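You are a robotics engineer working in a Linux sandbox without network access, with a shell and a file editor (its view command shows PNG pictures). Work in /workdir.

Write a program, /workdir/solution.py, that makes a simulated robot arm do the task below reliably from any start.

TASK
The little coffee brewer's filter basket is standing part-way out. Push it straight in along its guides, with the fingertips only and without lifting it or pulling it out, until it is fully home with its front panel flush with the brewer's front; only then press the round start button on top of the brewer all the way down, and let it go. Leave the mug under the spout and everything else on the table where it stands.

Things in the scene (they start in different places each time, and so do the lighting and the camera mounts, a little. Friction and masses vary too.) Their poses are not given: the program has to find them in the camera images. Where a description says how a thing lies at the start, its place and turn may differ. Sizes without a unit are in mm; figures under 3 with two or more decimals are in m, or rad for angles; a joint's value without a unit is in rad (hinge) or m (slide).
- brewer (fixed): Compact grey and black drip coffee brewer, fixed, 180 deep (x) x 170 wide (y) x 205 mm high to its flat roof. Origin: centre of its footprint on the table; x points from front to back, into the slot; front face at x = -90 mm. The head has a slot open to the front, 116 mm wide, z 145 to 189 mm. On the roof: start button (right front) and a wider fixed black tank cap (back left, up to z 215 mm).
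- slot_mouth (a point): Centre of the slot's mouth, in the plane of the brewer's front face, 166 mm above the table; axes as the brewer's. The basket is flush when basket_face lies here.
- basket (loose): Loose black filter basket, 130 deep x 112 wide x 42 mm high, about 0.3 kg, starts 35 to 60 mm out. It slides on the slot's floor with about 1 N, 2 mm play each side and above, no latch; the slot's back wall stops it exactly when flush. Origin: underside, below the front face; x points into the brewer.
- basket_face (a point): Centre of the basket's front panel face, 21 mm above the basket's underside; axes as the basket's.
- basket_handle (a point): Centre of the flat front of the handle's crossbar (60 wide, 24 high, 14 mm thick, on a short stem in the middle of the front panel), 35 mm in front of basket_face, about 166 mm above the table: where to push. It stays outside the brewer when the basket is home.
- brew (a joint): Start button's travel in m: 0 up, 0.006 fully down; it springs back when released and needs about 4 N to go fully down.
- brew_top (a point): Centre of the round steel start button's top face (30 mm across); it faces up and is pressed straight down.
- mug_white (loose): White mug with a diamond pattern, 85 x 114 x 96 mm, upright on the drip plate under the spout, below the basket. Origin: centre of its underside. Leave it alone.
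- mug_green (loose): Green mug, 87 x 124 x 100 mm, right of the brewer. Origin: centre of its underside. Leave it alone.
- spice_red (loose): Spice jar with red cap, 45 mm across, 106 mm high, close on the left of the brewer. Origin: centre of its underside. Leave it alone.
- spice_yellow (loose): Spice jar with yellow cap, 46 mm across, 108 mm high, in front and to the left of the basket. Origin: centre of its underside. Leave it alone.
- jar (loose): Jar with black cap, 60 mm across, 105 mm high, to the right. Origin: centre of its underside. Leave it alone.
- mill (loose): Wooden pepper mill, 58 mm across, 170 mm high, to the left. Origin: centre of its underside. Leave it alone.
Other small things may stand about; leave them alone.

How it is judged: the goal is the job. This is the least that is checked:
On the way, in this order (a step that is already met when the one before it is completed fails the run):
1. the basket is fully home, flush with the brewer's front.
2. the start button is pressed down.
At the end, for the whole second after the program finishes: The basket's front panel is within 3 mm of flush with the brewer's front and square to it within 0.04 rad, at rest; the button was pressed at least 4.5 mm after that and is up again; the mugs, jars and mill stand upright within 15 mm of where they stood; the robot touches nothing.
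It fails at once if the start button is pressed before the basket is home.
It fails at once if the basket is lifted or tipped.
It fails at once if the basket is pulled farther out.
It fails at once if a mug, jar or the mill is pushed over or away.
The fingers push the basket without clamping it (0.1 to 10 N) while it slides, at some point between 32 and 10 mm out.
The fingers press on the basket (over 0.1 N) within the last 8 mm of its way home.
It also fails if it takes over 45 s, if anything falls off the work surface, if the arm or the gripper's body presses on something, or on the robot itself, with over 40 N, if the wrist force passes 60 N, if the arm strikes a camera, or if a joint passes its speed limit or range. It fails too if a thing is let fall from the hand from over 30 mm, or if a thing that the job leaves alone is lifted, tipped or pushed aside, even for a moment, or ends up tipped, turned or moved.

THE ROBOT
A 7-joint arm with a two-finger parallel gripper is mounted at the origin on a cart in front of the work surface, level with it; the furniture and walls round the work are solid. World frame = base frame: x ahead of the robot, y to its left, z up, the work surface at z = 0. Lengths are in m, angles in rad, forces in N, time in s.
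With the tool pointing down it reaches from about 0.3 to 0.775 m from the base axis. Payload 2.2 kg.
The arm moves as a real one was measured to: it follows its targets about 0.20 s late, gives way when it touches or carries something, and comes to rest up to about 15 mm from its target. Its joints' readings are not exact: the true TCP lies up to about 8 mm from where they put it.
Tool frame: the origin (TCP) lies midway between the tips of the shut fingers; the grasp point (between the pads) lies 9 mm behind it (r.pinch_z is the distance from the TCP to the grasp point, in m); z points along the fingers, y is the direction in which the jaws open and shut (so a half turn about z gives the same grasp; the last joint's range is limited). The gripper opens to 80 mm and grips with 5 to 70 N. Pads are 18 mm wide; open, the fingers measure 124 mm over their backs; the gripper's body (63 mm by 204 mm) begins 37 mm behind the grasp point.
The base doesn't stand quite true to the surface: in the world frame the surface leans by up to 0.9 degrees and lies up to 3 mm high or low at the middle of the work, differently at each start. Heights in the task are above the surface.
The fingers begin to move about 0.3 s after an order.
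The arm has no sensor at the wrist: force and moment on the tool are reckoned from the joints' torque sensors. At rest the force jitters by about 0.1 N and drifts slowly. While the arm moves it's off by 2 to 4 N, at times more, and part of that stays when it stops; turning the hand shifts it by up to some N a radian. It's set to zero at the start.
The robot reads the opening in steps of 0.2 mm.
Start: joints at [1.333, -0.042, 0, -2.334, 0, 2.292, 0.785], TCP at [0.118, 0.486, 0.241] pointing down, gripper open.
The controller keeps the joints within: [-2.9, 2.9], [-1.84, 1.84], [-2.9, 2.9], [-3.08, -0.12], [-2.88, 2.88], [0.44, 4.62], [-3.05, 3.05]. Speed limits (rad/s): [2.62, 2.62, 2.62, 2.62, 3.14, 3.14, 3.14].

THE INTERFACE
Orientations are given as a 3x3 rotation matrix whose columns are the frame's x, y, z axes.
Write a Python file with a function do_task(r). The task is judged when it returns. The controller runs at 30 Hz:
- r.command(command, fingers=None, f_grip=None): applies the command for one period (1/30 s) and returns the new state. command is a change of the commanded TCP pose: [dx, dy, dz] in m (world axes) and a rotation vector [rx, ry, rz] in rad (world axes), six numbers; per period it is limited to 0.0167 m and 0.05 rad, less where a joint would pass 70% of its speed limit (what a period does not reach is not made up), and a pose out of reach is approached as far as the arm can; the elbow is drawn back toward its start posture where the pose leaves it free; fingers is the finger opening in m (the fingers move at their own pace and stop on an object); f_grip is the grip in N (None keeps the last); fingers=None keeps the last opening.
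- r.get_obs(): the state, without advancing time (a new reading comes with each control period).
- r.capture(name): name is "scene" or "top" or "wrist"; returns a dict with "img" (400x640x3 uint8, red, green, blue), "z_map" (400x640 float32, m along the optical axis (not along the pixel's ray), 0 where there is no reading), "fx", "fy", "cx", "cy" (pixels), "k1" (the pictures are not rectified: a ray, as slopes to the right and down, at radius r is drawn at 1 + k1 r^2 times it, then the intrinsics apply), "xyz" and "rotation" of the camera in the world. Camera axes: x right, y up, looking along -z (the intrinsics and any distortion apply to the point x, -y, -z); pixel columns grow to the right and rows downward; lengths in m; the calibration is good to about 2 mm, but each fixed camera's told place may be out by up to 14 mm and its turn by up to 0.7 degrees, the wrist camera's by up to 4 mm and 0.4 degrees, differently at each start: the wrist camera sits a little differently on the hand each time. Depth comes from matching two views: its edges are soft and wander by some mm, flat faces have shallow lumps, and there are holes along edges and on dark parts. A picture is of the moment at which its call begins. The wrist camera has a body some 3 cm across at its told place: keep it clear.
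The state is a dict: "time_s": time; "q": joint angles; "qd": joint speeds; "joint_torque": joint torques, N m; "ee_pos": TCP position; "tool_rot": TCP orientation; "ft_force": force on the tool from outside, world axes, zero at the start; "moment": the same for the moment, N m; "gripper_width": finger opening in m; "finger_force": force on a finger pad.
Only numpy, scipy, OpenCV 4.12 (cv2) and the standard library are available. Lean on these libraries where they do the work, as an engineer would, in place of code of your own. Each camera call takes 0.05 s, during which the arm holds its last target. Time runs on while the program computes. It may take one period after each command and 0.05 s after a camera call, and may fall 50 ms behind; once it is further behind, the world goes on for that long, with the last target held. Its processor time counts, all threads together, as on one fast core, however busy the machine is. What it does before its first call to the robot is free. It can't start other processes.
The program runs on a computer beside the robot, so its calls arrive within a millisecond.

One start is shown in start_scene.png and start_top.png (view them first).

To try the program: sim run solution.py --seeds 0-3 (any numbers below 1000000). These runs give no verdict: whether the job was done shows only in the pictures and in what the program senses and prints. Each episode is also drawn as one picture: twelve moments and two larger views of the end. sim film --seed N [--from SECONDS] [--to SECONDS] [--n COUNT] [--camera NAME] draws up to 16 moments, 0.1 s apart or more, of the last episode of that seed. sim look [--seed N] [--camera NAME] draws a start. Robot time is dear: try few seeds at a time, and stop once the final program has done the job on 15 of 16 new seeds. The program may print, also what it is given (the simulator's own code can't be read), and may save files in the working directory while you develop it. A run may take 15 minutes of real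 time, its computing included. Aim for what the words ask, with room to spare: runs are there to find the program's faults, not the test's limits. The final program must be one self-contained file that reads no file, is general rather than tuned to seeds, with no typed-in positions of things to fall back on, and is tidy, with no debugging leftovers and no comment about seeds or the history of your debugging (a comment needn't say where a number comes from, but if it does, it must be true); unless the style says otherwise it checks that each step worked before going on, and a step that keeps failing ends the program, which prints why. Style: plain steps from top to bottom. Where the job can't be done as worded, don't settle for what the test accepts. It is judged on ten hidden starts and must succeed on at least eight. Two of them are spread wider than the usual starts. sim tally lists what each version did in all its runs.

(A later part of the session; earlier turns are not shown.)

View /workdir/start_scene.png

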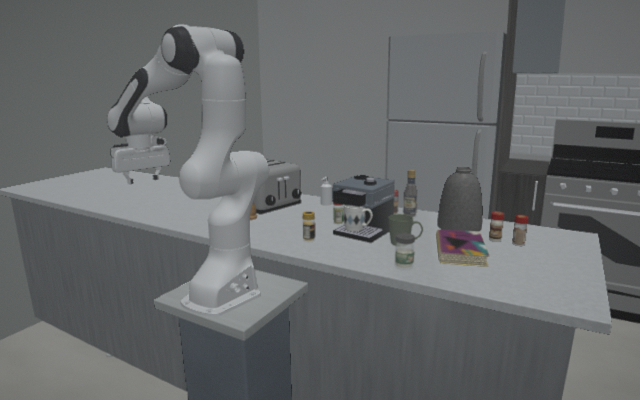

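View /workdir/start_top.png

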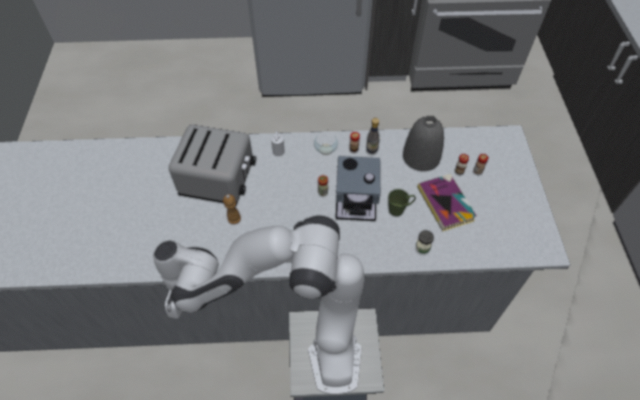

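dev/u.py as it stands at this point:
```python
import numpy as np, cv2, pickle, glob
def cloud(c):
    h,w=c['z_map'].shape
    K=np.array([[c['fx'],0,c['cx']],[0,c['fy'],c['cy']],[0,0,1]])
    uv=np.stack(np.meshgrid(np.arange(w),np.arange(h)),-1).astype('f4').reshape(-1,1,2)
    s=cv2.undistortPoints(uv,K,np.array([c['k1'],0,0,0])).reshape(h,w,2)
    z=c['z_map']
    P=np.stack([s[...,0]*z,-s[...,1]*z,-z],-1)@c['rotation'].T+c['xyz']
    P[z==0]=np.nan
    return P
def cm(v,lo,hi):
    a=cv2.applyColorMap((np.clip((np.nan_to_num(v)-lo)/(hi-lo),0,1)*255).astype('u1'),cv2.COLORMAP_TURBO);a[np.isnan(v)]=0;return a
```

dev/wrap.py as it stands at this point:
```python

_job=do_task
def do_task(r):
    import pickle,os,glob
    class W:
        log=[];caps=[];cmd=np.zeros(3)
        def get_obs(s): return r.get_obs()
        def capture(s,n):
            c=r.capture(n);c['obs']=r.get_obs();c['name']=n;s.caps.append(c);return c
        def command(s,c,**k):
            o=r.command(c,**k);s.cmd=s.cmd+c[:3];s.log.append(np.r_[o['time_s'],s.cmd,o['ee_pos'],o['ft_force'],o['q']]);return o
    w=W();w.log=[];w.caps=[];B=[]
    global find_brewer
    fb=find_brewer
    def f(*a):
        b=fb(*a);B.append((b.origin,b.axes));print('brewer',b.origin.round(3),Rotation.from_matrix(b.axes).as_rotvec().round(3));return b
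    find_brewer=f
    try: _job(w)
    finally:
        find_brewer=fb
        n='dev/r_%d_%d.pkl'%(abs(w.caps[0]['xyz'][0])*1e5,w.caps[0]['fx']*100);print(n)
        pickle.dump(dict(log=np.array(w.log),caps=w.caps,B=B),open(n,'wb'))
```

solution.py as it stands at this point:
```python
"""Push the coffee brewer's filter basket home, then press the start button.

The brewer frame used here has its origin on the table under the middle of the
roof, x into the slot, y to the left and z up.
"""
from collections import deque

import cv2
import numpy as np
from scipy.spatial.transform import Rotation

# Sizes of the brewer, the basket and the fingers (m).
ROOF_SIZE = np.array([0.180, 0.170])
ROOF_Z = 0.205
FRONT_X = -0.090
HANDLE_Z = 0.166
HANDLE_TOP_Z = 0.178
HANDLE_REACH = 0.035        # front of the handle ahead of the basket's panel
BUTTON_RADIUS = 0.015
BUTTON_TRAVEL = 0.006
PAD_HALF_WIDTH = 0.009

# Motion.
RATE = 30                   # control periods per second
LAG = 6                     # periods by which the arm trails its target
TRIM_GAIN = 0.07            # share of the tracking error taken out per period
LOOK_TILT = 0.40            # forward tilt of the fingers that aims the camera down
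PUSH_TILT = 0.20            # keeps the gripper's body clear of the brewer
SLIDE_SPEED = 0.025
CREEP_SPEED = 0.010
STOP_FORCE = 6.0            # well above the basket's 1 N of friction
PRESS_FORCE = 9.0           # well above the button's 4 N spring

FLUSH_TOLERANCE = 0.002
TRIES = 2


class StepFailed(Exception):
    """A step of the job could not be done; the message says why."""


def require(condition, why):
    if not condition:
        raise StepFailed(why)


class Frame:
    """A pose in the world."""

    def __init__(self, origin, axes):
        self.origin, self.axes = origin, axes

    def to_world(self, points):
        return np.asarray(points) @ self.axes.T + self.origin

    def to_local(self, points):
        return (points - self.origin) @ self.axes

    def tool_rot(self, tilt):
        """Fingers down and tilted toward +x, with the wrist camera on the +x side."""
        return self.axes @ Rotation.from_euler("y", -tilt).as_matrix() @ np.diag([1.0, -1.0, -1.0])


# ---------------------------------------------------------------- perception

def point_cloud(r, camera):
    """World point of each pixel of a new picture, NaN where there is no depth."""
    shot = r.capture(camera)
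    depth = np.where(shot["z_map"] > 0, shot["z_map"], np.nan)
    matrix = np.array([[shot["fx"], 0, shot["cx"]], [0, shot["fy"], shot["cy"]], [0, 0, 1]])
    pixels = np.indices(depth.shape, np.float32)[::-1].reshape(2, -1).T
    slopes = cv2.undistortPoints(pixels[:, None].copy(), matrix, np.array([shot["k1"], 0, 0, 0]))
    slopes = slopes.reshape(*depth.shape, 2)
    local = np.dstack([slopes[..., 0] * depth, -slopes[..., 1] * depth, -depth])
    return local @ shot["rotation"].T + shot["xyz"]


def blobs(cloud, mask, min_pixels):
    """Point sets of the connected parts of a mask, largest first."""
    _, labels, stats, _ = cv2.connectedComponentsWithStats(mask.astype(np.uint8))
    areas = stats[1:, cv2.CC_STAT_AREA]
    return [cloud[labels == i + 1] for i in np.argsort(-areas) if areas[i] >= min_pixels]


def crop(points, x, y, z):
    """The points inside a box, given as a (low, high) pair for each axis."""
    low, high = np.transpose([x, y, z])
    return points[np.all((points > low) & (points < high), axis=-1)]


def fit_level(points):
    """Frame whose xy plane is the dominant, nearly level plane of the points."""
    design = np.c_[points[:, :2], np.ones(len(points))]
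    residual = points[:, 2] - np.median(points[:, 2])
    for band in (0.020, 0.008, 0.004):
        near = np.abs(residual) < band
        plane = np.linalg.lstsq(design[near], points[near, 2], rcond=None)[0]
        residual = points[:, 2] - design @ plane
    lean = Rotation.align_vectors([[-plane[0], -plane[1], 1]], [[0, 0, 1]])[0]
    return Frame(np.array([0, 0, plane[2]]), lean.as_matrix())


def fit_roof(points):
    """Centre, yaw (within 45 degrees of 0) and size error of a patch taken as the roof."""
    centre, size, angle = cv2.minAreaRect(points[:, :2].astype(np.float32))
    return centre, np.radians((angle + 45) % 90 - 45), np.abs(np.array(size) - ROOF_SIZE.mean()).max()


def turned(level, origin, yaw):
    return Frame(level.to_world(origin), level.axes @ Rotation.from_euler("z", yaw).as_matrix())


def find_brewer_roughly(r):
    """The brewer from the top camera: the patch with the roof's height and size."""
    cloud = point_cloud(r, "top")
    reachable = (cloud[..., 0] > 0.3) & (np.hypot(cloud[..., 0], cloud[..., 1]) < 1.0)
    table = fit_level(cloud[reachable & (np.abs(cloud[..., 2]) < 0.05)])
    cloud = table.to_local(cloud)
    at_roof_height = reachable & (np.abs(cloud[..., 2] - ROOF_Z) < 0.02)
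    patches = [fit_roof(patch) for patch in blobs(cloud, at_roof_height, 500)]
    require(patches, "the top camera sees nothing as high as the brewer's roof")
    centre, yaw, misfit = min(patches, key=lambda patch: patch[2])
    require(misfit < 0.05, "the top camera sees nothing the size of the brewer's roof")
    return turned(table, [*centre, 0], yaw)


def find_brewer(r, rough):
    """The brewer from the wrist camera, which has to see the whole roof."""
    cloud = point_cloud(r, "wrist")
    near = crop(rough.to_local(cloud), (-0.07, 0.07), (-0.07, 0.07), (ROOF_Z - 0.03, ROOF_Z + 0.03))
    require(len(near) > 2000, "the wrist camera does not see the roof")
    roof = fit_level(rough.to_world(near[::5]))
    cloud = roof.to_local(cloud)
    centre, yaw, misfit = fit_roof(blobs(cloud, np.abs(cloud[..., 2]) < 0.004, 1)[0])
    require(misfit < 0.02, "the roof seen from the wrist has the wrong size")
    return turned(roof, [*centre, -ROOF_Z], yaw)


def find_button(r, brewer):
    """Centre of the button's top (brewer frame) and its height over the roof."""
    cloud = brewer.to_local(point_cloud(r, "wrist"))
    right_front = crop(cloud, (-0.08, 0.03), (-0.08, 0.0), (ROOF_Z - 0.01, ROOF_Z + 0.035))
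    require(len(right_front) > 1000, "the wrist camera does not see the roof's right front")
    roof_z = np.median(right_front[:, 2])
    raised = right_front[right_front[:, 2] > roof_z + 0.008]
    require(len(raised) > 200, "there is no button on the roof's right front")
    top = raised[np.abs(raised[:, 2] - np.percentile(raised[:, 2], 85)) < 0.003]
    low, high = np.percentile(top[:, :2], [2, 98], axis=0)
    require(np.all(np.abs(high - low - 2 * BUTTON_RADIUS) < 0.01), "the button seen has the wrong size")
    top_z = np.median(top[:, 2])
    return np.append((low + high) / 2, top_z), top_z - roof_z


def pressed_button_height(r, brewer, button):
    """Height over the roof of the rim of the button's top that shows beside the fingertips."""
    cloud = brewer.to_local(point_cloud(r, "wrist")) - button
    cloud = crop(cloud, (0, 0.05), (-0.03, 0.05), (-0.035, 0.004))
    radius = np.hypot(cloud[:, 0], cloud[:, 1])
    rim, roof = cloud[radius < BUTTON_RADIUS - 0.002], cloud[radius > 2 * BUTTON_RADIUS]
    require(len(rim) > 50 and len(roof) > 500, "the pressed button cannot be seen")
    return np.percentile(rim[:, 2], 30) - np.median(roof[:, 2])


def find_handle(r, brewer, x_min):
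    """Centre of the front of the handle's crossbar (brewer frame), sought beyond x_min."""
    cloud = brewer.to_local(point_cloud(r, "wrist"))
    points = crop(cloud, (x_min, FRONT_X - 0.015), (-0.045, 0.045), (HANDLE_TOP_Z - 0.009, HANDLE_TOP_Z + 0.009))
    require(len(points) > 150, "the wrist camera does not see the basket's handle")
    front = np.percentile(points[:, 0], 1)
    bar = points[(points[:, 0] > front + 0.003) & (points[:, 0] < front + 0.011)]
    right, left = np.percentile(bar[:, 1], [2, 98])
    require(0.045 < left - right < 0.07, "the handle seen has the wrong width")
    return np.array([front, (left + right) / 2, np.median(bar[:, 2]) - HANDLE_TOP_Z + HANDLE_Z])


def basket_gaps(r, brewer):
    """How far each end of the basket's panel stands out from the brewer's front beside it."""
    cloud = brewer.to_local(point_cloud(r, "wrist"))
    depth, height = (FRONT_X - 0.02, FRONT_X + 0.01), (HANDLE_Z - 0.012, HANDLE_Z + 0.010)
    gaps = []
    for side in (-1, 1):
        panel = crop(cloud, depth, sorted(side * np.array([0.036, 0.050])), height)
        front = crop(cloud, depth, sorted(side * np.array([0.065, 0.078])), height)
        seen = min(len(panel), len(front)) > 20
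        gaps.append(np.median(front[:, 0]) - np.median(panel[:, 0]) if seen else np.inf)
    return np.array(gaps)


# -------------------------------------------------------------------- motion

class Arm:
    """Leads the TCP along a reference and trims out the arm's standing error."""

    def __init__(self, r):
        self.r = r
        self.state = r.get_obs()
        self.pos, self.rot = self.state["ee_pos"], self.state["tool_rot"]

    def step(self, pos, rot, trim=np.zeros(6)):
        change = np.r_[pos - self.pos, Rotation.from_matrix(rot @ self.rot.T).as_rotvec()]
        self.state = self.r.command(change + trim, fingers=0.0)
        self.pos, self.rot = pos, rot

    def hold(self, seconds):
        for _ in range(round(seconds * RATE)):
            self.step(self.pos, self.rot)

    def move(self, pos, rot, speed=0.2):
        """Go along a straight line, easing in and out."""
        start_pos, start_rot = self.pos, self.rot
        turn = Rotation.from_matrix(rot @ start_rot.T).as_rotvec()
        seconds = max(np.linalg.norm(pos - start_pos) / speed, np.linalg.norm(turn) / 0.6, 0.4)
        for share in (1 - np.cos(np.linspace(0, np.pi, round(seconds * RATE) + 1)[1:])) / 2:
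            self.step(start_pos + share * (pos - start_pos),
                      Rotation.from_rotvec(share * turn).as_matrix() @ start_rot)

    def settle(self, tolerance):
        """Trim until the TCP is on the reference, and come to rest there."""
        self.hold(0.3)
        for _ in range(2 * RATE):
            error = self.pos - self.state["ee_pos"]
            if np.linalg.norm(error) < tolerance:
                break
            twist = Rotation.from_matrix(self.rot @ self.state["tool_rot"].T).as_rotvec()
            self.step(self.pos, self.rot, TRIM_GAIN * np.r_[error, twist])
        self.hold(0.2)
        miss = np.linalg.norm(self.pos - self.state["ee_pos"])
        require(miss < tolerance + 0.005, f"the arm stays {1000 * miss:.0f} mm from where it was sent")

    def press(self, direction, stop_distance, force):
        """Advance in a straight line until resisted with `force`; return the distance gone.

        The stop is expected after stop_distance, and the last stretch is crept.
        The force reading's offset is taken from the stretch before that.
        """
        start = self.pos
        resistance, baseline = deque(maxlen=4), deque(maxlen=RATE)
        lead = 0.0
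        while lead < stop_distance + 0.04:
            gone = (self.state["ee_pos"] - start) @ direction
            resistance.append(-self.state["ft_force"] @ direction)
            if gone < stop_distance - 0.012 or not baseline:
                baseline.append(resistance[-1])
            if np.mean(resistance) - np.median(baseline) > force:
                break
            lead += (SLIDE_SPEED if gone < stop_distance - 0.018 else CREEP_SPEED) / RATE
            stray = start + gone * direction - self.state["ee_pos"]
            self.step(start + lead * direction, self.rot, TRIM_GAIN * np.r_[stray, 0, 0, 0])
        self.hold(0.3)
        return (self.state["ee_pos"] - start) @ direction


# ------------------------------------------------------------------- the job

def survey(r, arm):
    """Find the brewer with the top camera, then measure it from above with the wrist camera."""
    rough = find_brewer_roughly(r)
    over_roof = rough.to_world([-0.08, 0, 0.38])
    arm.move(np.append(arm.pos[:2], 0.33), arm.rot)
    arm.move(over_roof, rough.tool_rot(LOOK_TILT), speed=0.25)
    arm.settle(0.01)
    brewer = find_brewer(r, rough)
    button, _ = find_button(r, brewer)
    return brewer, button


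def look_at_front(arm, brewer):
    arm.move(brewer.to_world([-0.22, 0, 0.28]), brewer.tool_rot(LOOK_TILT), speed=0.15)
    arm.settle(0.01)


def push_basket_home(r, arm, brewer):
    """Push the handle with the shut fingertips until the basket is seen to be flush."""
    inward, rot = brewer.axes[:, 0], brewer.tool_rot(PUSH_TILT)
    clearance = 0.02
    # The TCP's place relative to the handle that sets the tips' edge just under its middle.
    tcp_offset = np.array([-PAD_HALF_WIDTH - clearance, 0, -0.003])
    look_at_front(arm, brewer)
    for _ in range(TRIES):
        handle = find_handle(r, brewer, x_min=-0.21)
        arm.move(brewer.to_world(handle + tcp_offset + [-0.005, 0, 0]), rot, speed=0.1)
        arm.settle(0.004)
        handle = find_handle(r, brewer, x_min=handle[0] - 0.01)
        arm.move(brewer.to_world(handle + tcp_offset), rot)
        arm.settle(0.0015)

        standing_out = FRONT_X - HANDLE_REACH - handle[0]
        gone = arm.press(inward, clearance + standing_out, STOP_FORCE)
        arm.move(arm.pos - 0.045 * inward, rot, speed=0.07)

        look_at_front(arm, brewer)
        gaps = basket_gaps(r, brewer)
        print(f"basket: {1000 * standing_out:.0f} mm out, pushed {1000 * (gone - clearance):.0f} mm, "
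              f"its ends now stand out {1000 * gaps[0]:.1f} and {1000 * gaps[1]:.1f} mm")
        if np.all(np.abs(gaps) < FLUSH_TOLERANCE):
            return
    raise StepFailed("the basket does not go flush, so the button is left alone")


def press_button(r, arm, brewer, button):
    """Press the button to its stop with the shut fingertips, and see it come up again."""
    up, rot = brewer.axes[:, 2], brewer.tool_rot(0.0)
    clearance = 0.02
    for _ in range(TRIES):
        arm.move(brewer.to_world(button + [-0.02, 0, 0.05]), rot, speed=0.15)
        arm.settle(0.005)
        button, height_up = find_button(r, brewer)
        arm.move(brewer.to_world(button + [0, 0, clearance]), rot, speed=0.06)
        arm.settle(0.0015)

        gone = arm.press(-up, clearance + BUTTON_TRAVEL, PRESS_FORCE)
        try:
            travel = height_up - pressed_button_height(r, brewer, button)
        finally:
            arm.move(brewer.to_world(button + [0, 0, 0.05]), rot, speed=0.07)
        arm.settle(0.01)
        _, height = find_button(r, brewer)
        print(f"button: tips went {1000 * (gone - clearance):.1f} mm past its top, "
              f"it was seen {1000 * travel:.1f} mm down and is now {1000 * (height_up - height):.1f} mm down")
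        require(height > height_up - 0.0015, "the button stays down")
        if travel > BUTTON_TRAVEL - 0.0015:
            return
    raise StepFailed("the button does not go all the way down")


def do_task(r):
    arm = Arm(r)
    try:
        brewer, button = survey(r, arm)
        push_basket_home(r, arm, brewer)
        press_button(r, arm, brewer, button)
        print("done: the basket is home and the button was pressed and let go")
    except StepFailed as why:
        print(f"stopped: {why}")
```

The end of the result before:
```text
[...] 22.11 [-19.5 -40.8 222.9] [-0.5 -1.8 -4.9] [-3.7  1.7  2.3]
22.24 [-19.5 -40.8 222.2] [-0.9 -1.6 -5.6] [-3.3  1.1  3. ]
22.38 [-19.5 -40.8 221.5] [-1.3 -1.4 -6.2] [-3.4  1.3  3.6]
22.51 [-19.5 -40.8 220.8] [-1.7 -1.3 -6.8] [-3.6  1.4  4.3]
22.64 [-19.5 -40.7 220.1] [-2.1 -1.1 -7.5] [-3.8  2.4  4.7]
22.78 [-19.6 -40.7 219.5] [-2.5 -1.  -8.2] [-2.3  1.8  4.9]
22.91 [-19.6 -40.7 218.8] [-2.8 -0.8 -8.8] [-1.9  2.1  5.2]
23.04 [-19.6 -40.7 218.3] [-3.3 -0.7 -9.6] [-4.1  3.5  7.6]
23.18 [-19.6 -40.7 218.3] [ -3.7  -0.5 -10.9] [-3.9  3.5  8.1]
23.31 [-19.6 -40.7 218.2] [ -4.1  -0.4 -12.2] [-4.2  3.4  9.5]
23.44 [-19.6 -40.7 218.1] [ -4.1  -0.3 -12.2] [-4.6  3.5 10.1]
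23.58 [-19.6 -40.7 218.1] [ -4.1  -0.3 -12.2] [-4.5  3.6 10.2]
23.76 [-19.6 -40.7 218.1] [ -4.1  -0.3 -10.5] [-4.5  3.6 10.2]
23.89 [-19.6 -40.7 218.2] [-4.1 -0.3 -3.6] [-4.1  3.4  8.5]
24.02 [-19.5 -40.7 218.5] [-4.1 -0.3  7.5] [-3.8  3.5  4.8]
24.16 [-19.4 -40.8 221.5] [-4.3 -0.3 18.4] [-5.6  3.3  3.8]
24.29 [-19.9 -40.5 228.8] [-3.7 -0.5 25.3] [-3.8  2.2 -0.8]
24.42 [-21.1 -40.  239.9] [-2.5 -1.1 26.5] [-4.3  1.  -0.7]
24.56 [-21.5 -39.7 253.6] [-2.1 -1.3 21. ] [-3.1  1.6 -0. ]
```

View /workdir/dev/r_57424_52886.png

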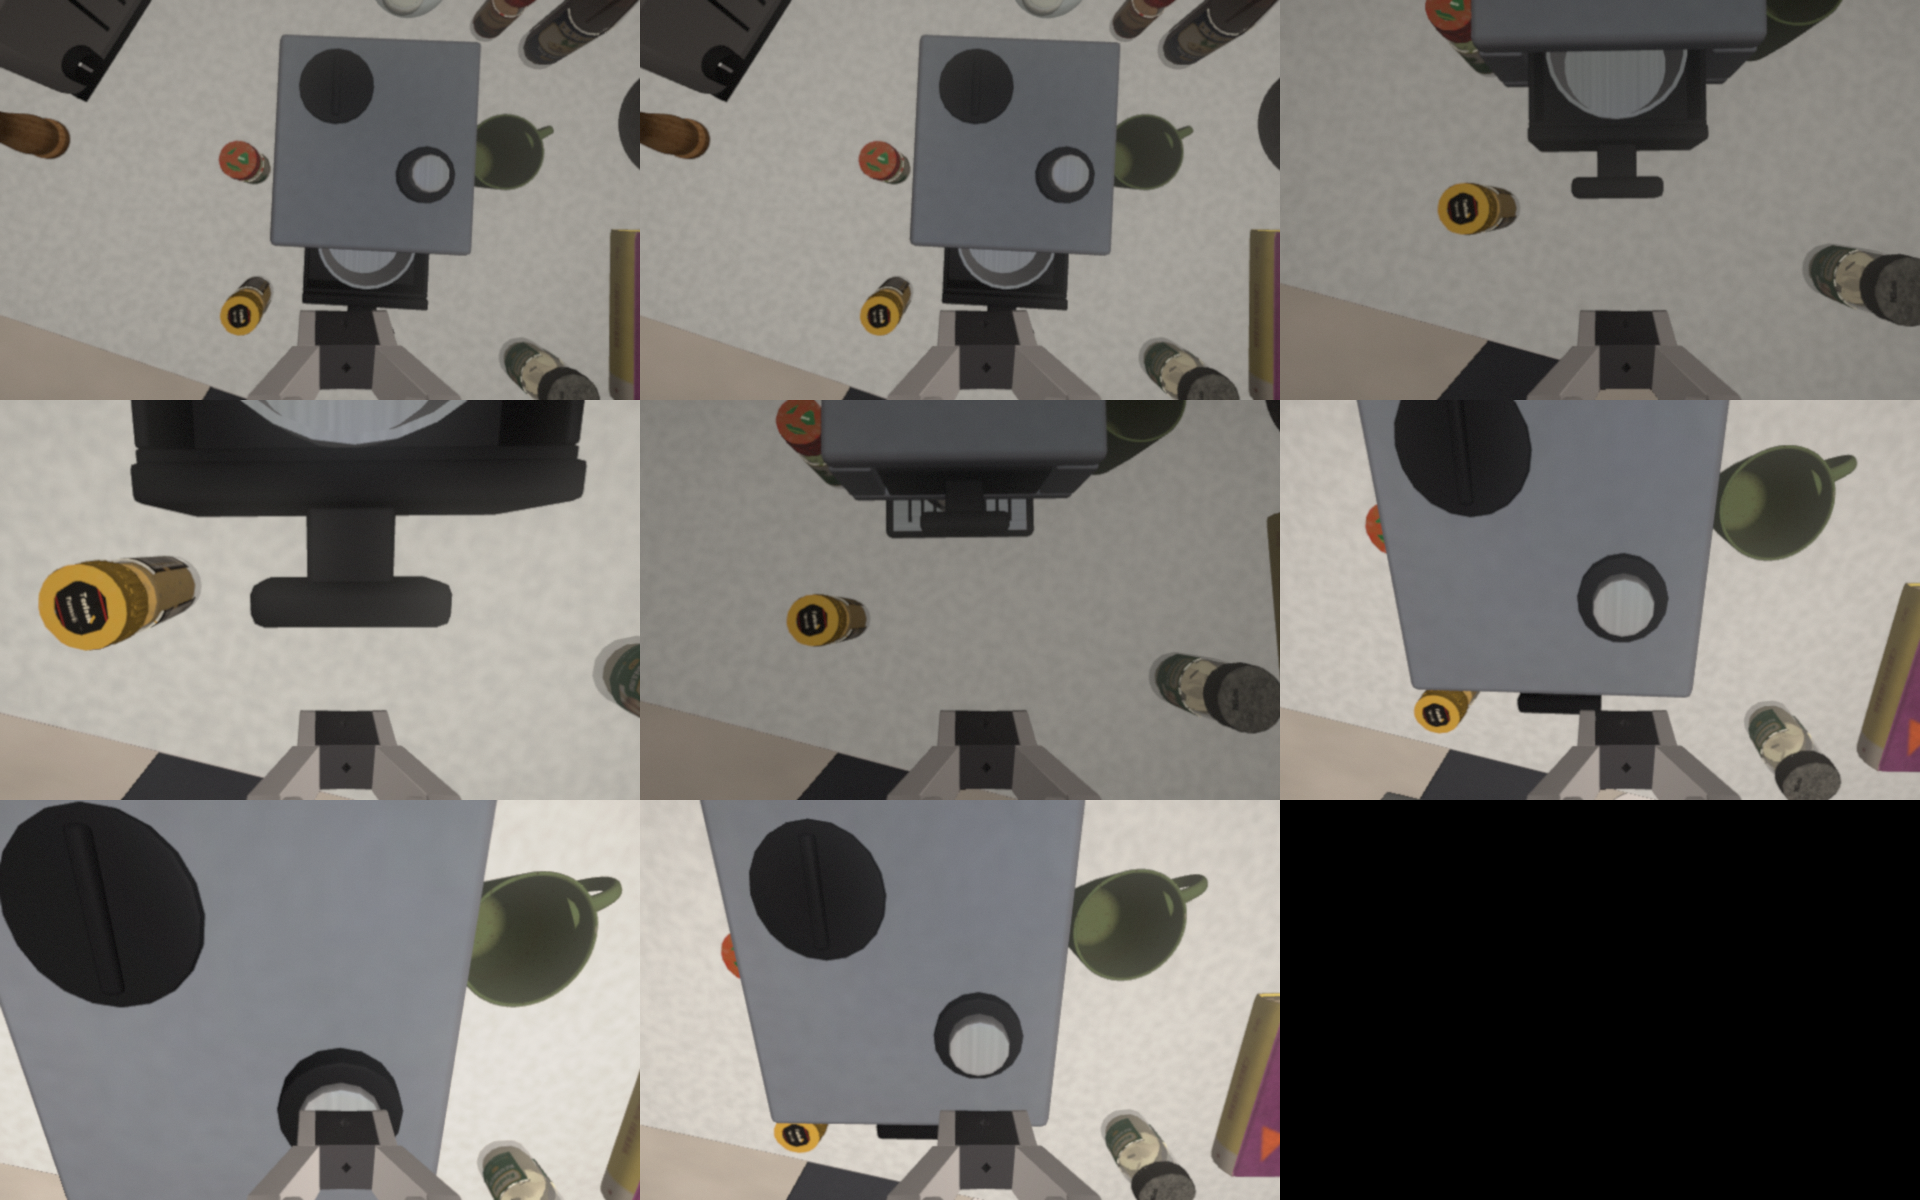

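```bash
cd /workdir/dev; cat > b.py <<'E'
import sys;from u import *
sys.path.insert(0,'..');import solution as S
class R:
    def __init__(s,c):s.c=c
    def capture(s,n):return s.c
def scat(im,a,b,o,s,col):
    x=((a-o[0])*s).astype(int);y=(im.shape[0]-(b-o[1])*s).astype(int);k=(x>=0)&(x<im.shape[1])&(y>=0)&(y<im.shape[0]);im[y[k],x[k]]=col
def grid(h,w,s):
    im=np.full((h,w,3),255,'u1');im[::-int(s*.005)]=220;im[:,::int(s*.005)]=220;return im
rows=[]
for f in sys.argv[1:]:
  d=pickle.load(open(f,'rb'));b=S.Frame(*d['B'][0]);C=d['caps']
  bt,h=S.find_button(R(C[-3]),b);print(bt,h)
  im=grid(450,800,10000)
  for c,col in((C[-3],(255,0,0)),(C[-2],(0,0,255))):
    Q=b.to_local(cloud(c)).reshape(-1,3)-bt;m=abs(Q[:,1])<.005;scat(im,Q[m,0],Q[m,2],(-.025,-.03),10000,col)
  i2=grid(450,800,10000);Q=b.to_local(cloud(C[-4])).reshape(-1,3)
  for y0,y1,col in((.036,.05,(255,0,0)),(.065,.078,(0,0,255))):
    m=(Q[:,1]>y0)&(Q[:,1]<y1);scat(i2,Q[m,2],Q[m,0],(.135,-.11),10000,col)
  rows.append(np.hstack([im,i2]))
cv2.imwrite('a.png',np.vstack(rows))
E
python3 b.py r_58614_52886.pkl r_57424_52886.pkl
```

View /workdir/dev/a.png

```text
[-0.02321716 -0.04031841  0.22704388] 0.0215578197097456
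[-0.02100426 -0.04012233  0.22608341] 0.02133721155394991
```

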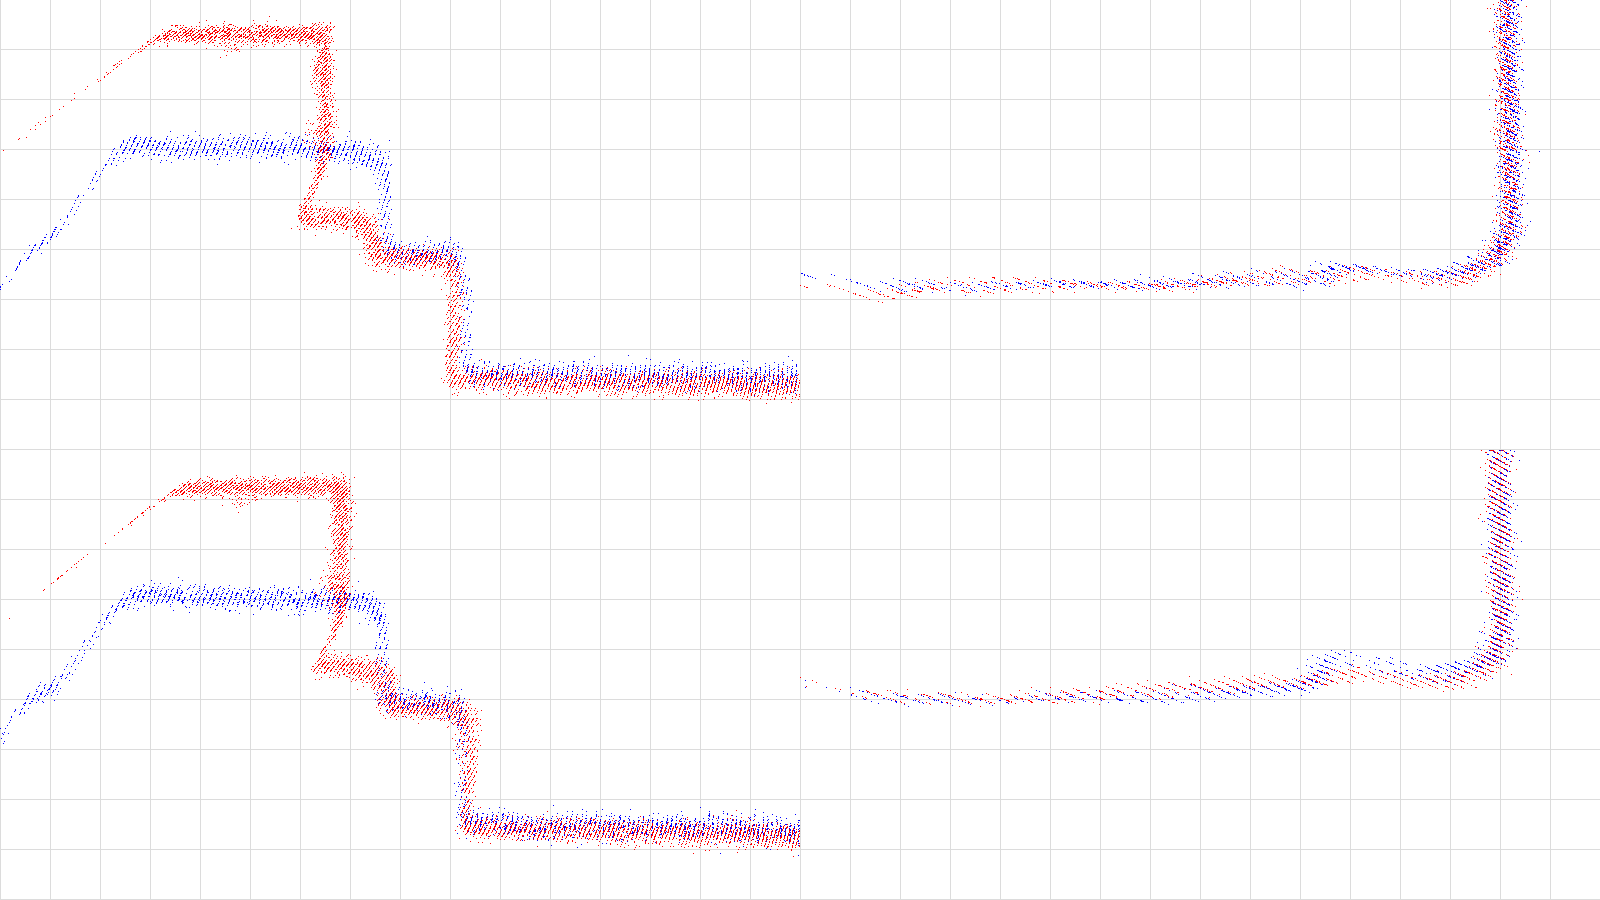

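```bash
cd /workdir; python3 - <<'E'
s=open('solution.py').read()
def rep(a,b):
    global s
    assert s.count(a)==1,a
    s=s.replace(a,b)
rep("LAG = 6                     # periods by which the arm trails its target\n","")
a=s.index("def pressed_button_height");b=s.index("def find_handle")
s=s[:a]+'''def pressed_button_height(cloud, button):
    """Height over the roof of the strip of the button's top that shows beyond the fingertips."""
    points = crop(cloud - button, (-0.005, 0.05), (-0.005, 0.005), (-0.035, 0.008))
    fingers, roof = points[points[:, 2] > 0.003], points[points[:, 0] > 2 * BUTTON_RADIUS]
    require(len(fingers) > 20 and len(roof) > 100, "the fingertips are not seen on the button")
    beyond_fingers = points[:, 0] > np.median(fingers[:, 0]) + 0.001
    strip = points[beyond_fingers & (points[:, 0] < BUTTON_RADIUS - 0.002)]
    require(len(strip) > 10, "the pressed button is hidden by the fingertips")
    return np.median(strip[:, 2]) - np.median(roof[:, 2])


'''+s[b:]
rep('''        try:
            travel = height_up - pressed_button_height(r, brewer, button)
        finally:
            arm.move(brewer.to_world(button + [0, 0, 0.05]), rot, speed=0.07)
        arm.settle(0.01)
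''','''        while_pressed = brewer.to_local(point_cloud(r, "wrist"))
        arm.move(arm.pos + 0.065 * up, rot, speed=0.07)
        arm.settle(0.01)

        travel = height_up - pressed_button_height(while_pressed, button)
''')
rep('''    clearance = 0.02
    for _ in range(TRIES):
        arm.move(brewer.to_world(button + [-0.02''','''    clearance = 0.02
    # Pressing a little short of the middle leaves a strip of the top in the camera's view.
    tcp_offset = np.array([-0.003, 0, clearance])
    for _ in range(TRIES):
        arm.move(brewer.to_world(button + [-0.02''')
rep("brewer.to_world(button + [0, 0, clearance])","brewer.to_world(button + tcp_offset)")
rep("arm.move(arm.pos - 0.045 * inward, rot, speed=0.07)","arm.move(arm.pos - 0.05 * inward, rot, speed=0.04)")
rep("(FRONT_X - 0.02, FRONT_X + 0.01)","(FRONT_X - 0.025, FRONT_X + 0.015)")
open('solution.py','w').write(s)
E
sed 's/^            o=r.command(c,\*\*k);/            o=r.command(c,**k)\n            if B and len(s.log)%12==0 and ((o["ee_pos"]-B[0][0])@B[0][1])[2]<.172: s.capture("wrist")["mid"]=1\n            /' dev/wrap.py > dev/wrap2.py
cat solution.py dev/wrap2.py > dev/logged2.py; sim run dev/logged2.py --seeds 2-5
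```

```text
seed 2: ran (28.32 s, 0.31 s of it while the program computed)
  peaks (forces smoothed over 0.04 s; joint_speed as a share of its limit): {'wrist_N': 9.37, 'joint_speed': 0.4}
  printed:
    brewer [ 0.636 -0.054  0.005] [ 0.01  -0.028 -0.264]
    basket: 46 mm out, pushed 48 mm, its ends now stand out 0.8 and -0.2 mm
    button: tips went 6.8 mm past its top, it was seen 5.6 mm down and is now 0.0 mm down
    done: the basket is home and the button was pressed and let go
    dev/r_60830_52886.pkl
seed 3: ran (28.62 s, 0.38 s of it while the program computed)
  peaks (forces smoothed over 0.04 s; joint_speed as a share of its limit): {'wrist_N': 10.02, 'joint_speed': 0.45}
  printed:
    brewer [ 0.678 -0.119  0.006] [ 0.009 -0.034  0.018]
    basket: 55 mm out, pushed 57 mm, its ends now stand out 0.7 and 1.0 mm
    button: tips went 7.6 mm past its top, it was seen 5.6 mm down and is now -0.0 mm down
    done: the basket is home and the button was pressed and let go
    dev/r_61630_52886.pkl
seed 4: ran (27.92 s, 0.36 s of it while the program computed)
  peaks (forces smoothed over 0.04 s; joint_speed as a share of its limit): {'wrist_N': 10.15, 'joint_speed': 0.44}
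  printed:
    brewer [ 0.701 -0.083  0.007] [-0.001 -0.018 -0.268]
    basket: 45 mm out, pushed 43 mm, its ends now stand out 0.6 and 0.3 mm
    button: tips went 3.9 mm past its top, it was seen 6.1 mm down and is now -0.1 mm down
    done: the basket is home and the button was pressed and let go
    dev/r_57732_52886.pkl
seed 5: ran (27.42 s, 0.24 s of it while the program computed)
  peaks (forces smoothed over 0.04 s; joint_speed as a share of its limit): {'wrist_N': 9.66, 'joint_speed': 0.38}
  printed:
    brewer [0.661 0.121 0.007] [ 0.029 -0.036 -0.15 ]
    basket: 60 mm out, pushed 56 mm, its ends now stand out 0.8 and -0.3 mm
    button: tips went 4.5 mm past its top, it was seen 6.4 mm down and is now -0.1 mm down
    done: the basket is home and the button was pressed and let go
    dev/r_61679_52886.pkl
seed 2 drawn, picture: /workdir/pics/film_9_2.png
seed 3 drawn, picture: /workdir/pics/film_9_3.png
seed 4 drawn, picture: /workdir/pics/film_9_4.png
seed 5 drawn, picture: /workdir/pics/film_9_5.png
4 run
```

```bash
cd /workdir/dev; cat > m.py <<'E'
import sys;from u import *
sys.path.insert(0,'..');import solution as S
np.set_printoptions(precision=1,suppress=True,linewidth=200)
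ims=[]
for f in sys.argv[1:]:
  d=pickle.load(open(f,'rb'));b=S.Frame(*d['B'][0]);print(f,b.axes[2,0])
  M=[c for c in d['caps'] if c.get('mid')]
  for c in M:
    Q=b.to_local(cloud(c));p=b.to_local(c['obs']['ee_pos'])
    T=np.r_[Q[230:330,30:200].reshape(-1,3),Q[230:330,480:620].reshape(-1,3)];T=T[abs(T[:,2])<.015]
    k=len(T);t=np.median(T[:,2])
    side=S.crop(Q,(p[0]+.01,-.10),(-.045,.045),(.183,.192))
    bar=S.crop(Q,(p[0]+.012,p[0]+.05),(-.028,-.016),(.170,.183))
    roof=S.crop(Q,(-.08,-.06),(-.03,.03),(.195,.215))
    print(round(c['obs']['time_s'],1),p*1e3,'worldz %.1f table %.1f bar %.1f panel %.1f roof %.1f'%(c['obs']['ee_pos'][2]*1e3,t*1e3,*[np.median(x[:,2])*1e3 if len(x) else np.nan for x in (bar,side,roof)]))
  ims.append(np.hstack([M[i]['img'][...,::-1] for i in (len(M)//3,len(M)//2,len(M)-5)]))
cv2.imwrite('a.png',np.vstack(ims))
E
python3 m.py r_60830* r_61630* r_57732* r_61679*
```

View /workdir/dev/a.png

```text
r_60830_52886.pkl 0.02609663734714719
7.2 [-212.8    0.2  164.6] worldz 163.9 table 3.5 bar 179.9 panel 188.1 roof nan
7.7 [-209.6    0.8  166.2] worldz 165.6 table 3.5 bar 179.8 panel 188.1 roof nan
8.2 [-206.6    0.1  166.1] worldz 165.6 table 3.4 bar 179.6 panel 188.1 roof nan
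8.6 [-202.7    0.9  165.8] worldz 165.4 table 3.3 bar 179.4 panel 188.0 roof nan
9.1 [-201.6    1.1  165.2] worldz 164.8 table 3.3 bar 179.5 panel 188.0 roof nan
9.5 [-200.4    1.4  165.2] worldz 164.8 table 3.3 bar 179.4 panel 188.0 roof nan
10.0 [-191.6    1.4  165.6] worldz 165.5 table 3.1 bar 179.2 panel 187.9 roof nan
10.4 [-181.3    1.7  164.9] worldz 165.0 table 2.9 bar 179.3 panel 187.8 roof nan
10.9 [-172.3    2.   164.6] worldz 165.0 table 2.8 bar 178.4 panel 187.6 roof nan
11.3 [-162.1    1.8  164.4] worldz 165.0 table 2.6 bar 178.4 panel 187.5 roof 205.4
11.8 [-151.7    1.8  164.2] worldz 165.1 table 2.5 bar 178.0 panel 187.3 roof 205.2
12.2 [-144.5    1.8  164. ] worldz 165.1 table 2.5 bar 178.1 panel 187.4 roof 205.1
12.7 [-140.7    1.7  164.1] worldz 165.3 table 2.5 bar 178.1 panel 185.0 roof 205.1
13.1 [-136.7    1.6  164.4] worldz 165.7 table 2.5 bar 177.8 panel nan roof 205.1
13.6 [-132.8    1.7  164.8] worldz 166.2 table 2.5 bar 177.8 panel nan roof 205.1
14.0 [-132.1    2.7  164.6] worldz 166.1 table 2.6 bar 178.0 panel nan roof 205.1
14.5 [-131.9    2.7  164.7] worldz 166.1 table 2.6 bar 177.9 panel nan roof 205.2
14.9 [-131.8    2.6  164.7] worldz 166.2 table 2.7 bar 178.0 panel nan roof 205.2
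15.4 [-131.8    2.6  164.7] worldz 166.2 table 2.7 bar 178.0 panel nan roof 205.2
15.8 [-132.1    2.7  164.5] worldz 165.9 table 2.7 bar 177.7 panel nan roof 205.1
16.3 [-143.     1.3  160.9] worldz 162.1 table 2.6 bar 178.1 panel nan roof 205.1
16.7 [-158.8    0.8  162.2] worldz 163.0 table 2.6 bar 178.6 panel nan roof 205.3
r_61630_52886.pkl 0.034107663473930946
7.7 [-220.1    1.8  164.4] worldz 162.6 table 2.2 bar 180.1 panel 188.1 roof nan
8.1 [-216.5   -0.6  166. ] worldz 164.2 table 2.2 bar 179.9 panel 188.1 roof nan
8.6 [-214.4   -0.9  165.6] worldz 163.9 table 2.2 bar 179.8 panel 188.1 roof nan
9.1 [-210.    -0.8  165.3] worldz 163.7 table 2.2 bar 179.8 panel 188.1 roof nan
9.5 [-209.6   -1.   165.3] worldz 163.7 table 2.2 bar 179.9 panel 188.2 roof nan
10.0 [-201.4   -1.4  165.7] worldz 164.4 table 2.4 bar 179.8 panel 188.2 roof nan
10.4 [-191.1   -1.9  164.9] worldz 164.0 table 2.7 bar 179.7 panel 188.1 roof nan
10.9 [-182.4   -2.2  164.7] worldz 164.1 table 3.0 bar 179.7 panel 188.0 roof nan
11.3 [-171.9   -1.5  164.5] worldz 164.3 table 3.1 bar 179.5 panel 187.9 roof nan
11.8 [-161.9   -0.8  164.4] worldz 164.5 table 3.2 bar 179.3 panel 187.8 roof 205.9
12.2 [-151.8   -0.6  164.4] worldz 164.8 table 3.1 bar 179.1 panel 188.0 roof 205.8
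12.7 [-144.7   -1.1  164.2] worldz 164.9 table 3.0 bar 179.1 panel 187.4 roof 205.8
13.1 [-140.9   -1.2  164.3] worldz 165.1 table 2.8 bar 179.1 panel nan roof 205.8
13.6 [-136.9   -1.2  164.6] worldz 165.5 table 2.7 bar 179.0 panel nan roof 205.8
14.0 [-133.    -1.2  164.8] worldz 165.9 table 2.6 bar 178.9 panel nan roof 205.8
14.5 [-131.9   -0.8  164.7] worldz 165.8 table 2.6 bar 179.0 panel nan roof 205.8
14.9 [-131.7   -0.5  164.8] worldz 165.9 table 2.7 bar 178.9 panel nan roof 205.8
15.4 [-131.6   -0.4  164.8] worldz 165.9 table 2.7 bar 178.9 panel nan roof 205.8
15.8 [-131.7   -0.5  164.7] worldz 165.8 table 2.8 bar 178.9 panel nan roof 205.8
16.3 [-139.4   -4.2  161.4] worldz 162.2 table 2.8 bar 178.8 panel nan roof 205.6
16.7 [-158.7   -4.1  161.4] worldz 161.5 table 3.3 bar 178.9 panel nan roof 205.7
r_57732_52886.pkl 0.01749428196199237
7.3 [-211.5    0.3  163.4] worldz 166.8 table 2.4 bar 178.7 panel 186.9 roof nan
7.8 [-208.2    0.9  165.6] worldz 169.2 table 2.4 bar 178.5 panel 187.0 roof nan
8.2 [-205.7    1.1  165.4] worldz 168.9 table 2.3 bar 178.4 panel 186.9 roof nan
8.7 [-201.5    1.   164.5] worldz 168.2 table 2.2 bar 178.4 panel 186.9 roof nan
9.2 [-200.6    1.3  164.1] worldz 167.7 table 2.2 bar 178.4 panel 186.9 roof nan
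9.6 [-199.5    1.4  163.8] worldz 167.5 table 2.1 bar 178.3 panel 186.9 roof nan
10.1 [-191.     1.4  164.3] worldz 168.1 table 2.0 bar 178.2 panel 186.9 roof nan
10.5 [-180.5    1.7  163.5] worldz 167.5 table 1.8 bar 178.2 panel 186.8 roof nan
10.9 [-171.5    1.9  163.2] worldz 167.4 table 1.7 bar 178.0 panel 186.7 roof nan
11.4 [-161.     1.6  163. ] worldz 167.4 table 1.7 bar 177.8 panel 186.5 roof 204.2
11.8 [-151.2    1.5  162.9] worldz 167.4 table 1.8 bar 177.7 panel 186.5 roof 204.1
12.3 [-144.     1.5  162.8] worldz 167.5 table 1.8 bar 177.5 panel 183.1 roof 204.1
12.8 [-140.2    1.5  162.8] worldz 167.5 table 1.9 bar 177.4 panel nan roof 204.1
13.2 [-136.3    1.5  163. ] worldz 167.8 table 1.9 bar 177.3 panel nan roof 204.0
13.7 [-135.8    2.2  163. ] worldz 167.8 table 2.0 bar 177.3 panel nan roof 204.1
14.1 [-135.6    2.1  163. ] worldz 167.8 table 2.0 bar 177.4 panel nan roof 204.1
14.6 [-135.5    2.   163.1] worldz 167.9 table 2.1 bar 177.5 panel nan roof 204.2
15.0 [-135.5    2.   163.1] worldz 167.9 table 2.1 bar 177.3 panel nan roof 204.2
15.4 [-135.7    2.1  162.9] worldz 167.6 table 2.0 bar 177.2 panel nan roof 204.1
15.9 [-145.4    1.2  160.4] worldz 165.0 table 1.9 bar 177.2 panel nan roof 204.0
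16.4 [-161.2    0.5  161.7] worldz 166.0 table 1.7 bar 177.4 panel nan roof 204.1
r_61679_52886.pkl 0.03414029660503742
6.8 [-227.    -1.8  166.1] worldz 165.3 table 3.8 bar 181.0 panel 188.5 roof nan
7.3 [-224.2   -0.4  167. ] worldz 166.4 table 3.7 bar 180.8 panel 188.5 roof nan
7.7 [-220.6    0.2  167.3] worldz 166.8 table 3.6 bar 180.5 panel 188.4 roof nan
8.2 [-218.     0.2  166.8] worldz 166.3 table 3.5 bar 180.5 panel 188.4 roof nan
8.7 [-216.1    0.3  165.8] worldz 165.4 table 3.4 bar 180.5 panel 188.4 roof nan
9.1 [-215.2    0.4  165.7] worldz 165.4 table 3.4 bar 180.5 panel 188.4 roof nan
9.6 [-209.2    0.4  166.4] worldz 166.2 table 3.3 bar 180.4 panel 188.4 roof nan
10.0 [-198.9    0.6  165.6] worldz 165.9 table 3.5 bar 180.2 panel 188.2 roof nan
10.5 [-190.     1.   165.3] worldz 165.9 table 4.6 bar 180.1 panel 188.0 roof nan
10.9 [-179.6    0.7  165. ] worldz 165.9 table 4.8 bar 179.7 panel 187.7 roof nan
11.4 [-169.3    0.7  164.8] worldz 166.0 table 4.8 bar 179.5 panel 187.5 roof nan
11.8 [-159.2    0.6  164.7] worldz 166.2 table 4.7 bar 179.2 panel 187.2 roof 204.9
12.3 [-149.1    0.4  165.3] worldz 167.2 table 4.5 bar 178.8 panel 187.1 roof 204.7
12.7 [-143.6    0.7  165.2] worldz 167.4 table 4.3 bar 178.6 panel nan roof 204.6
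13.2 [-139.6    0.5  165.4] worldz 167.6 table 4.2 bar 178.5 panel nan roof 204.6
13.6 [-139.1    0.3  165.3] worldz 167.5 table 4.2 bar 178.6 panel nan roof 204.6
14.1 [-138.9    0.3  165.3] worldz 167.6 table 4.3 bar 178.6 panel nan roof 204.7
14.5 [-138.2    1.3  165.3] worldz 167.7 table 4.3 bar 178.5 panel nan roof 204.7
15.0 [-138.2    1.3  165.3] worldz 167.7 table 4.3 bar 178.5 panel nan roof 204.7
15.4 [-138.9    1.5  164.9] worldz 167.2 table 4.2 bar 178.4 panel nan roof 204.5
15.9 [-154.3    0.5  160.7] worldz 162.5 table 4.7 bar 178.5 panel 186.6 roof 204.7
16.3 [-166.4   -0.2  163.6] worldz 164.9 table 5.0 bar 179.0 panel 184.1 roof 204.3
```

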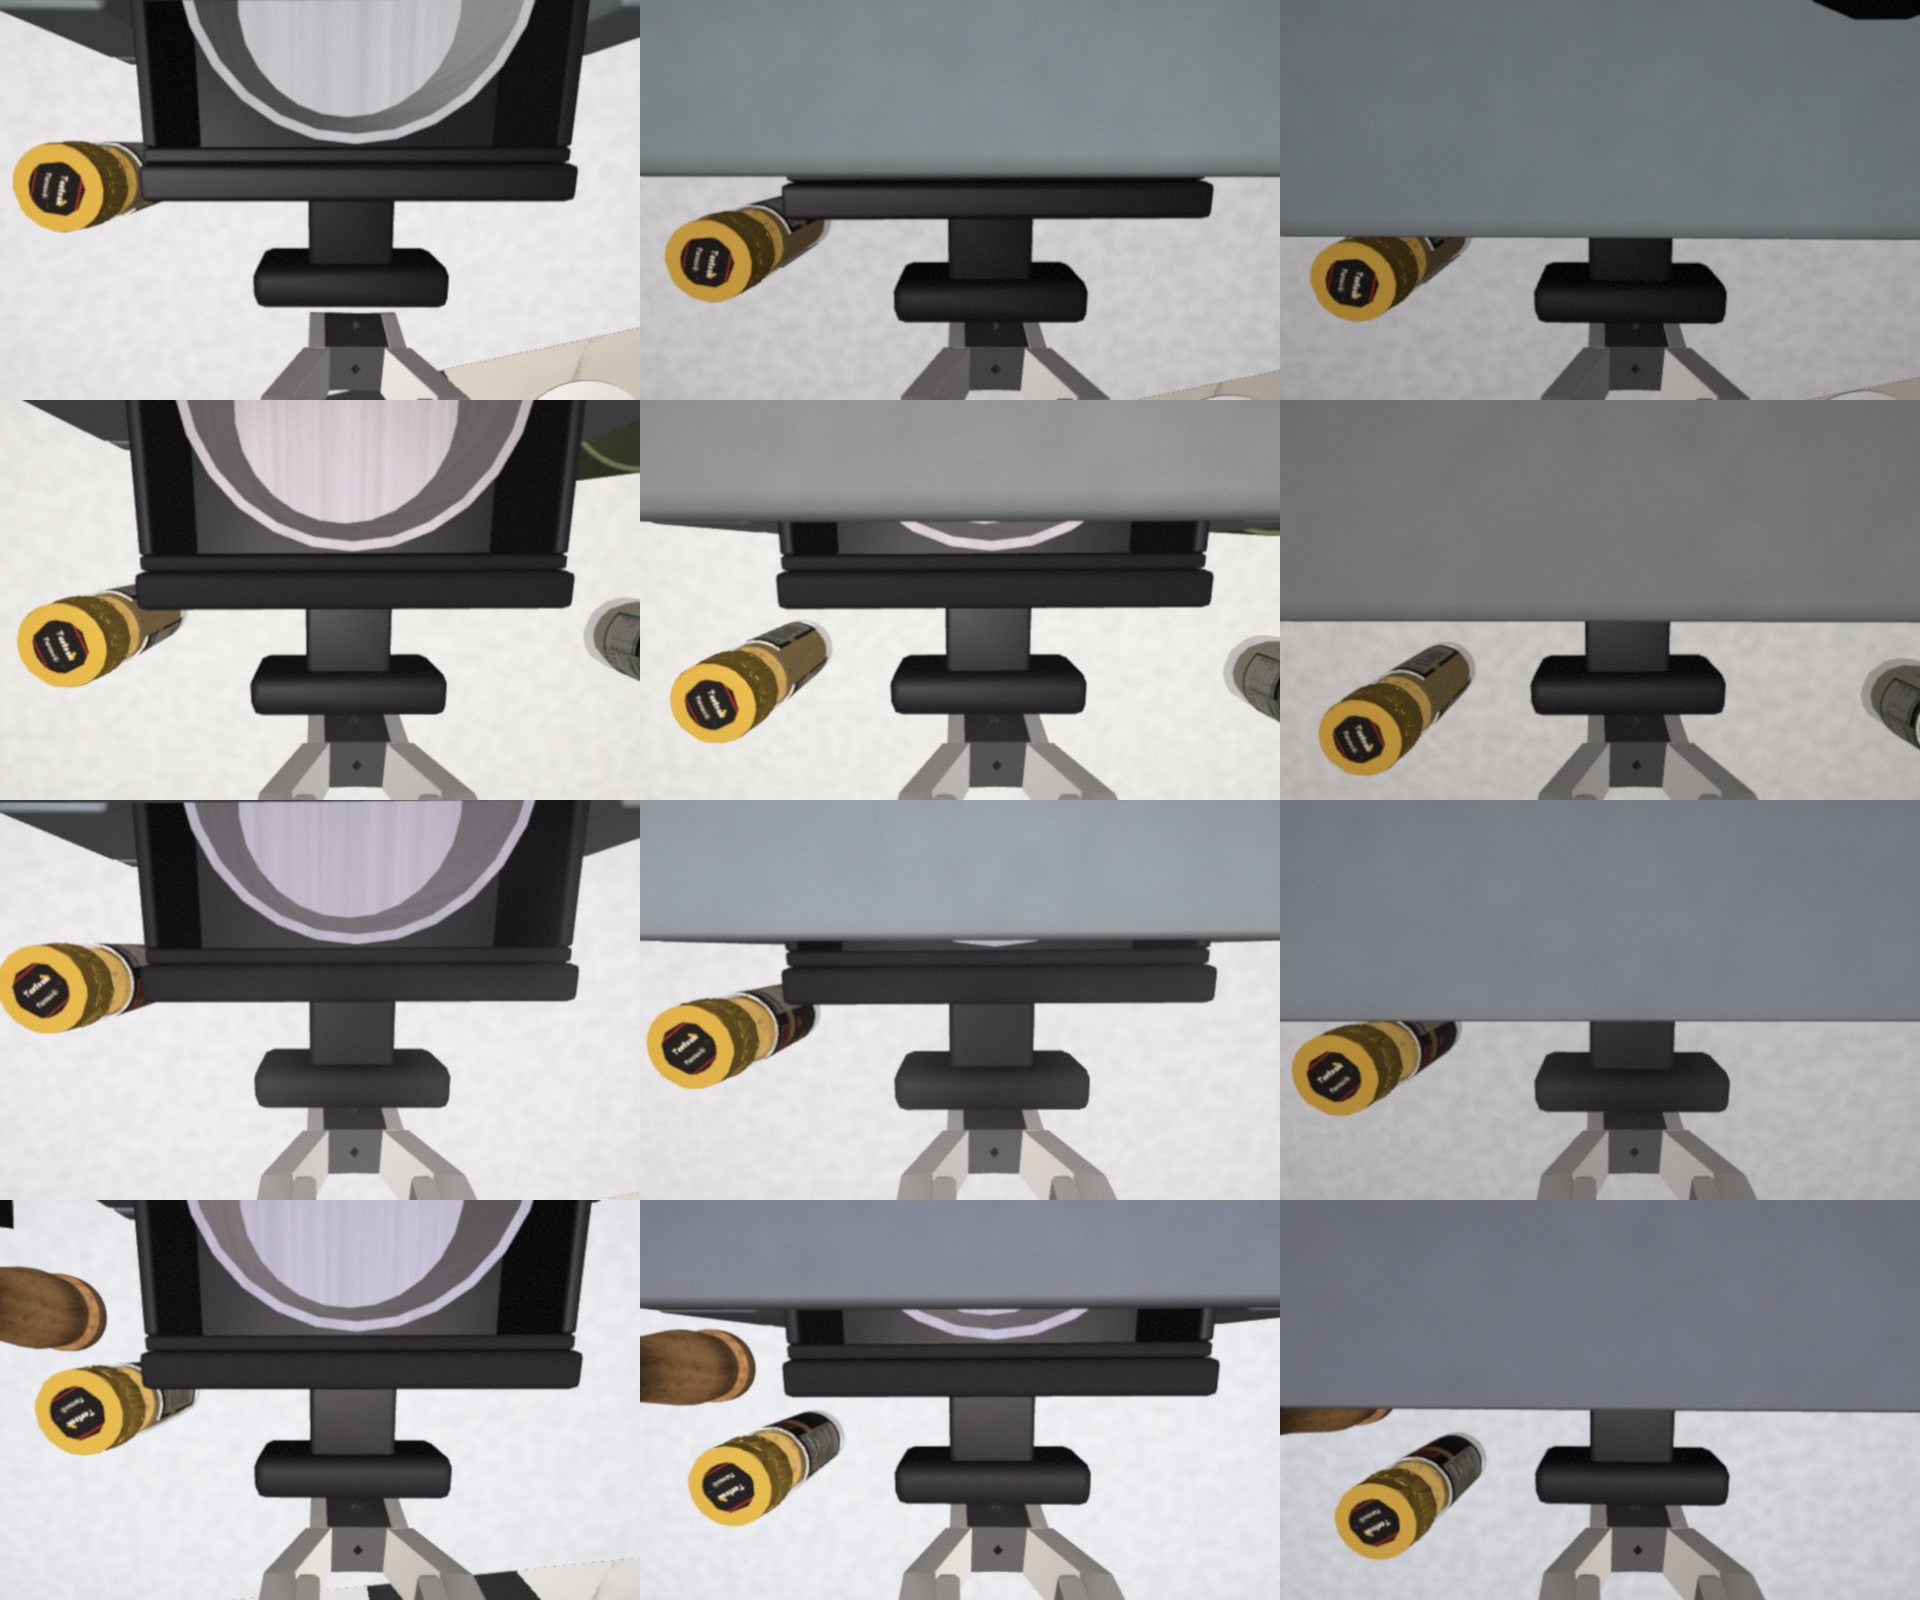

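```bash
cd /workdir; cat solution.py > dev/short.py; cat >> dev/short.py <<'E'

_press=Arm.press;_n=[0]
def _p(s,d,stop,f):
    _n[0]+=1
    if _n[0] in (1,3):
        a=s.pos;s.move(a+d*(stop-.005),s.rot,.02);s.hold(.5);return (s.state['ee_pos']-a)@d
    return _press(s,d,stop,f)
Arm.press=_p
E
sim run dev/short.py --seeds 2
```

```text
seed 2: ran (40.43 s, 0.05 s of it while the program computed)
  peaks (forces smoothed over 0.04 s; joint_speed as a share of its limit): {'wrist_N': 9.94, 'joint_speed': 0.4}
  printed:
    basket: 46 mm out, pushed 41 mm, its ends now stand out 7.4 and 6.7 mm
    basket: 9 mm out, pushed 10 mm, its ends now stand out 0.7 and 0.4 mm
    button: tips went -0.9 mm past its top, it was seen -0.2 mm down and is now -0.0 mm down
    button: tips went 6.8 mm past its top, it was seen 5.7 mm down and is now 0.0 mm down
    done: the basket is home and the button was pressed and let go
seed 2 drawn, picture: /workdir/pics/film_10_2.png
1 run
```

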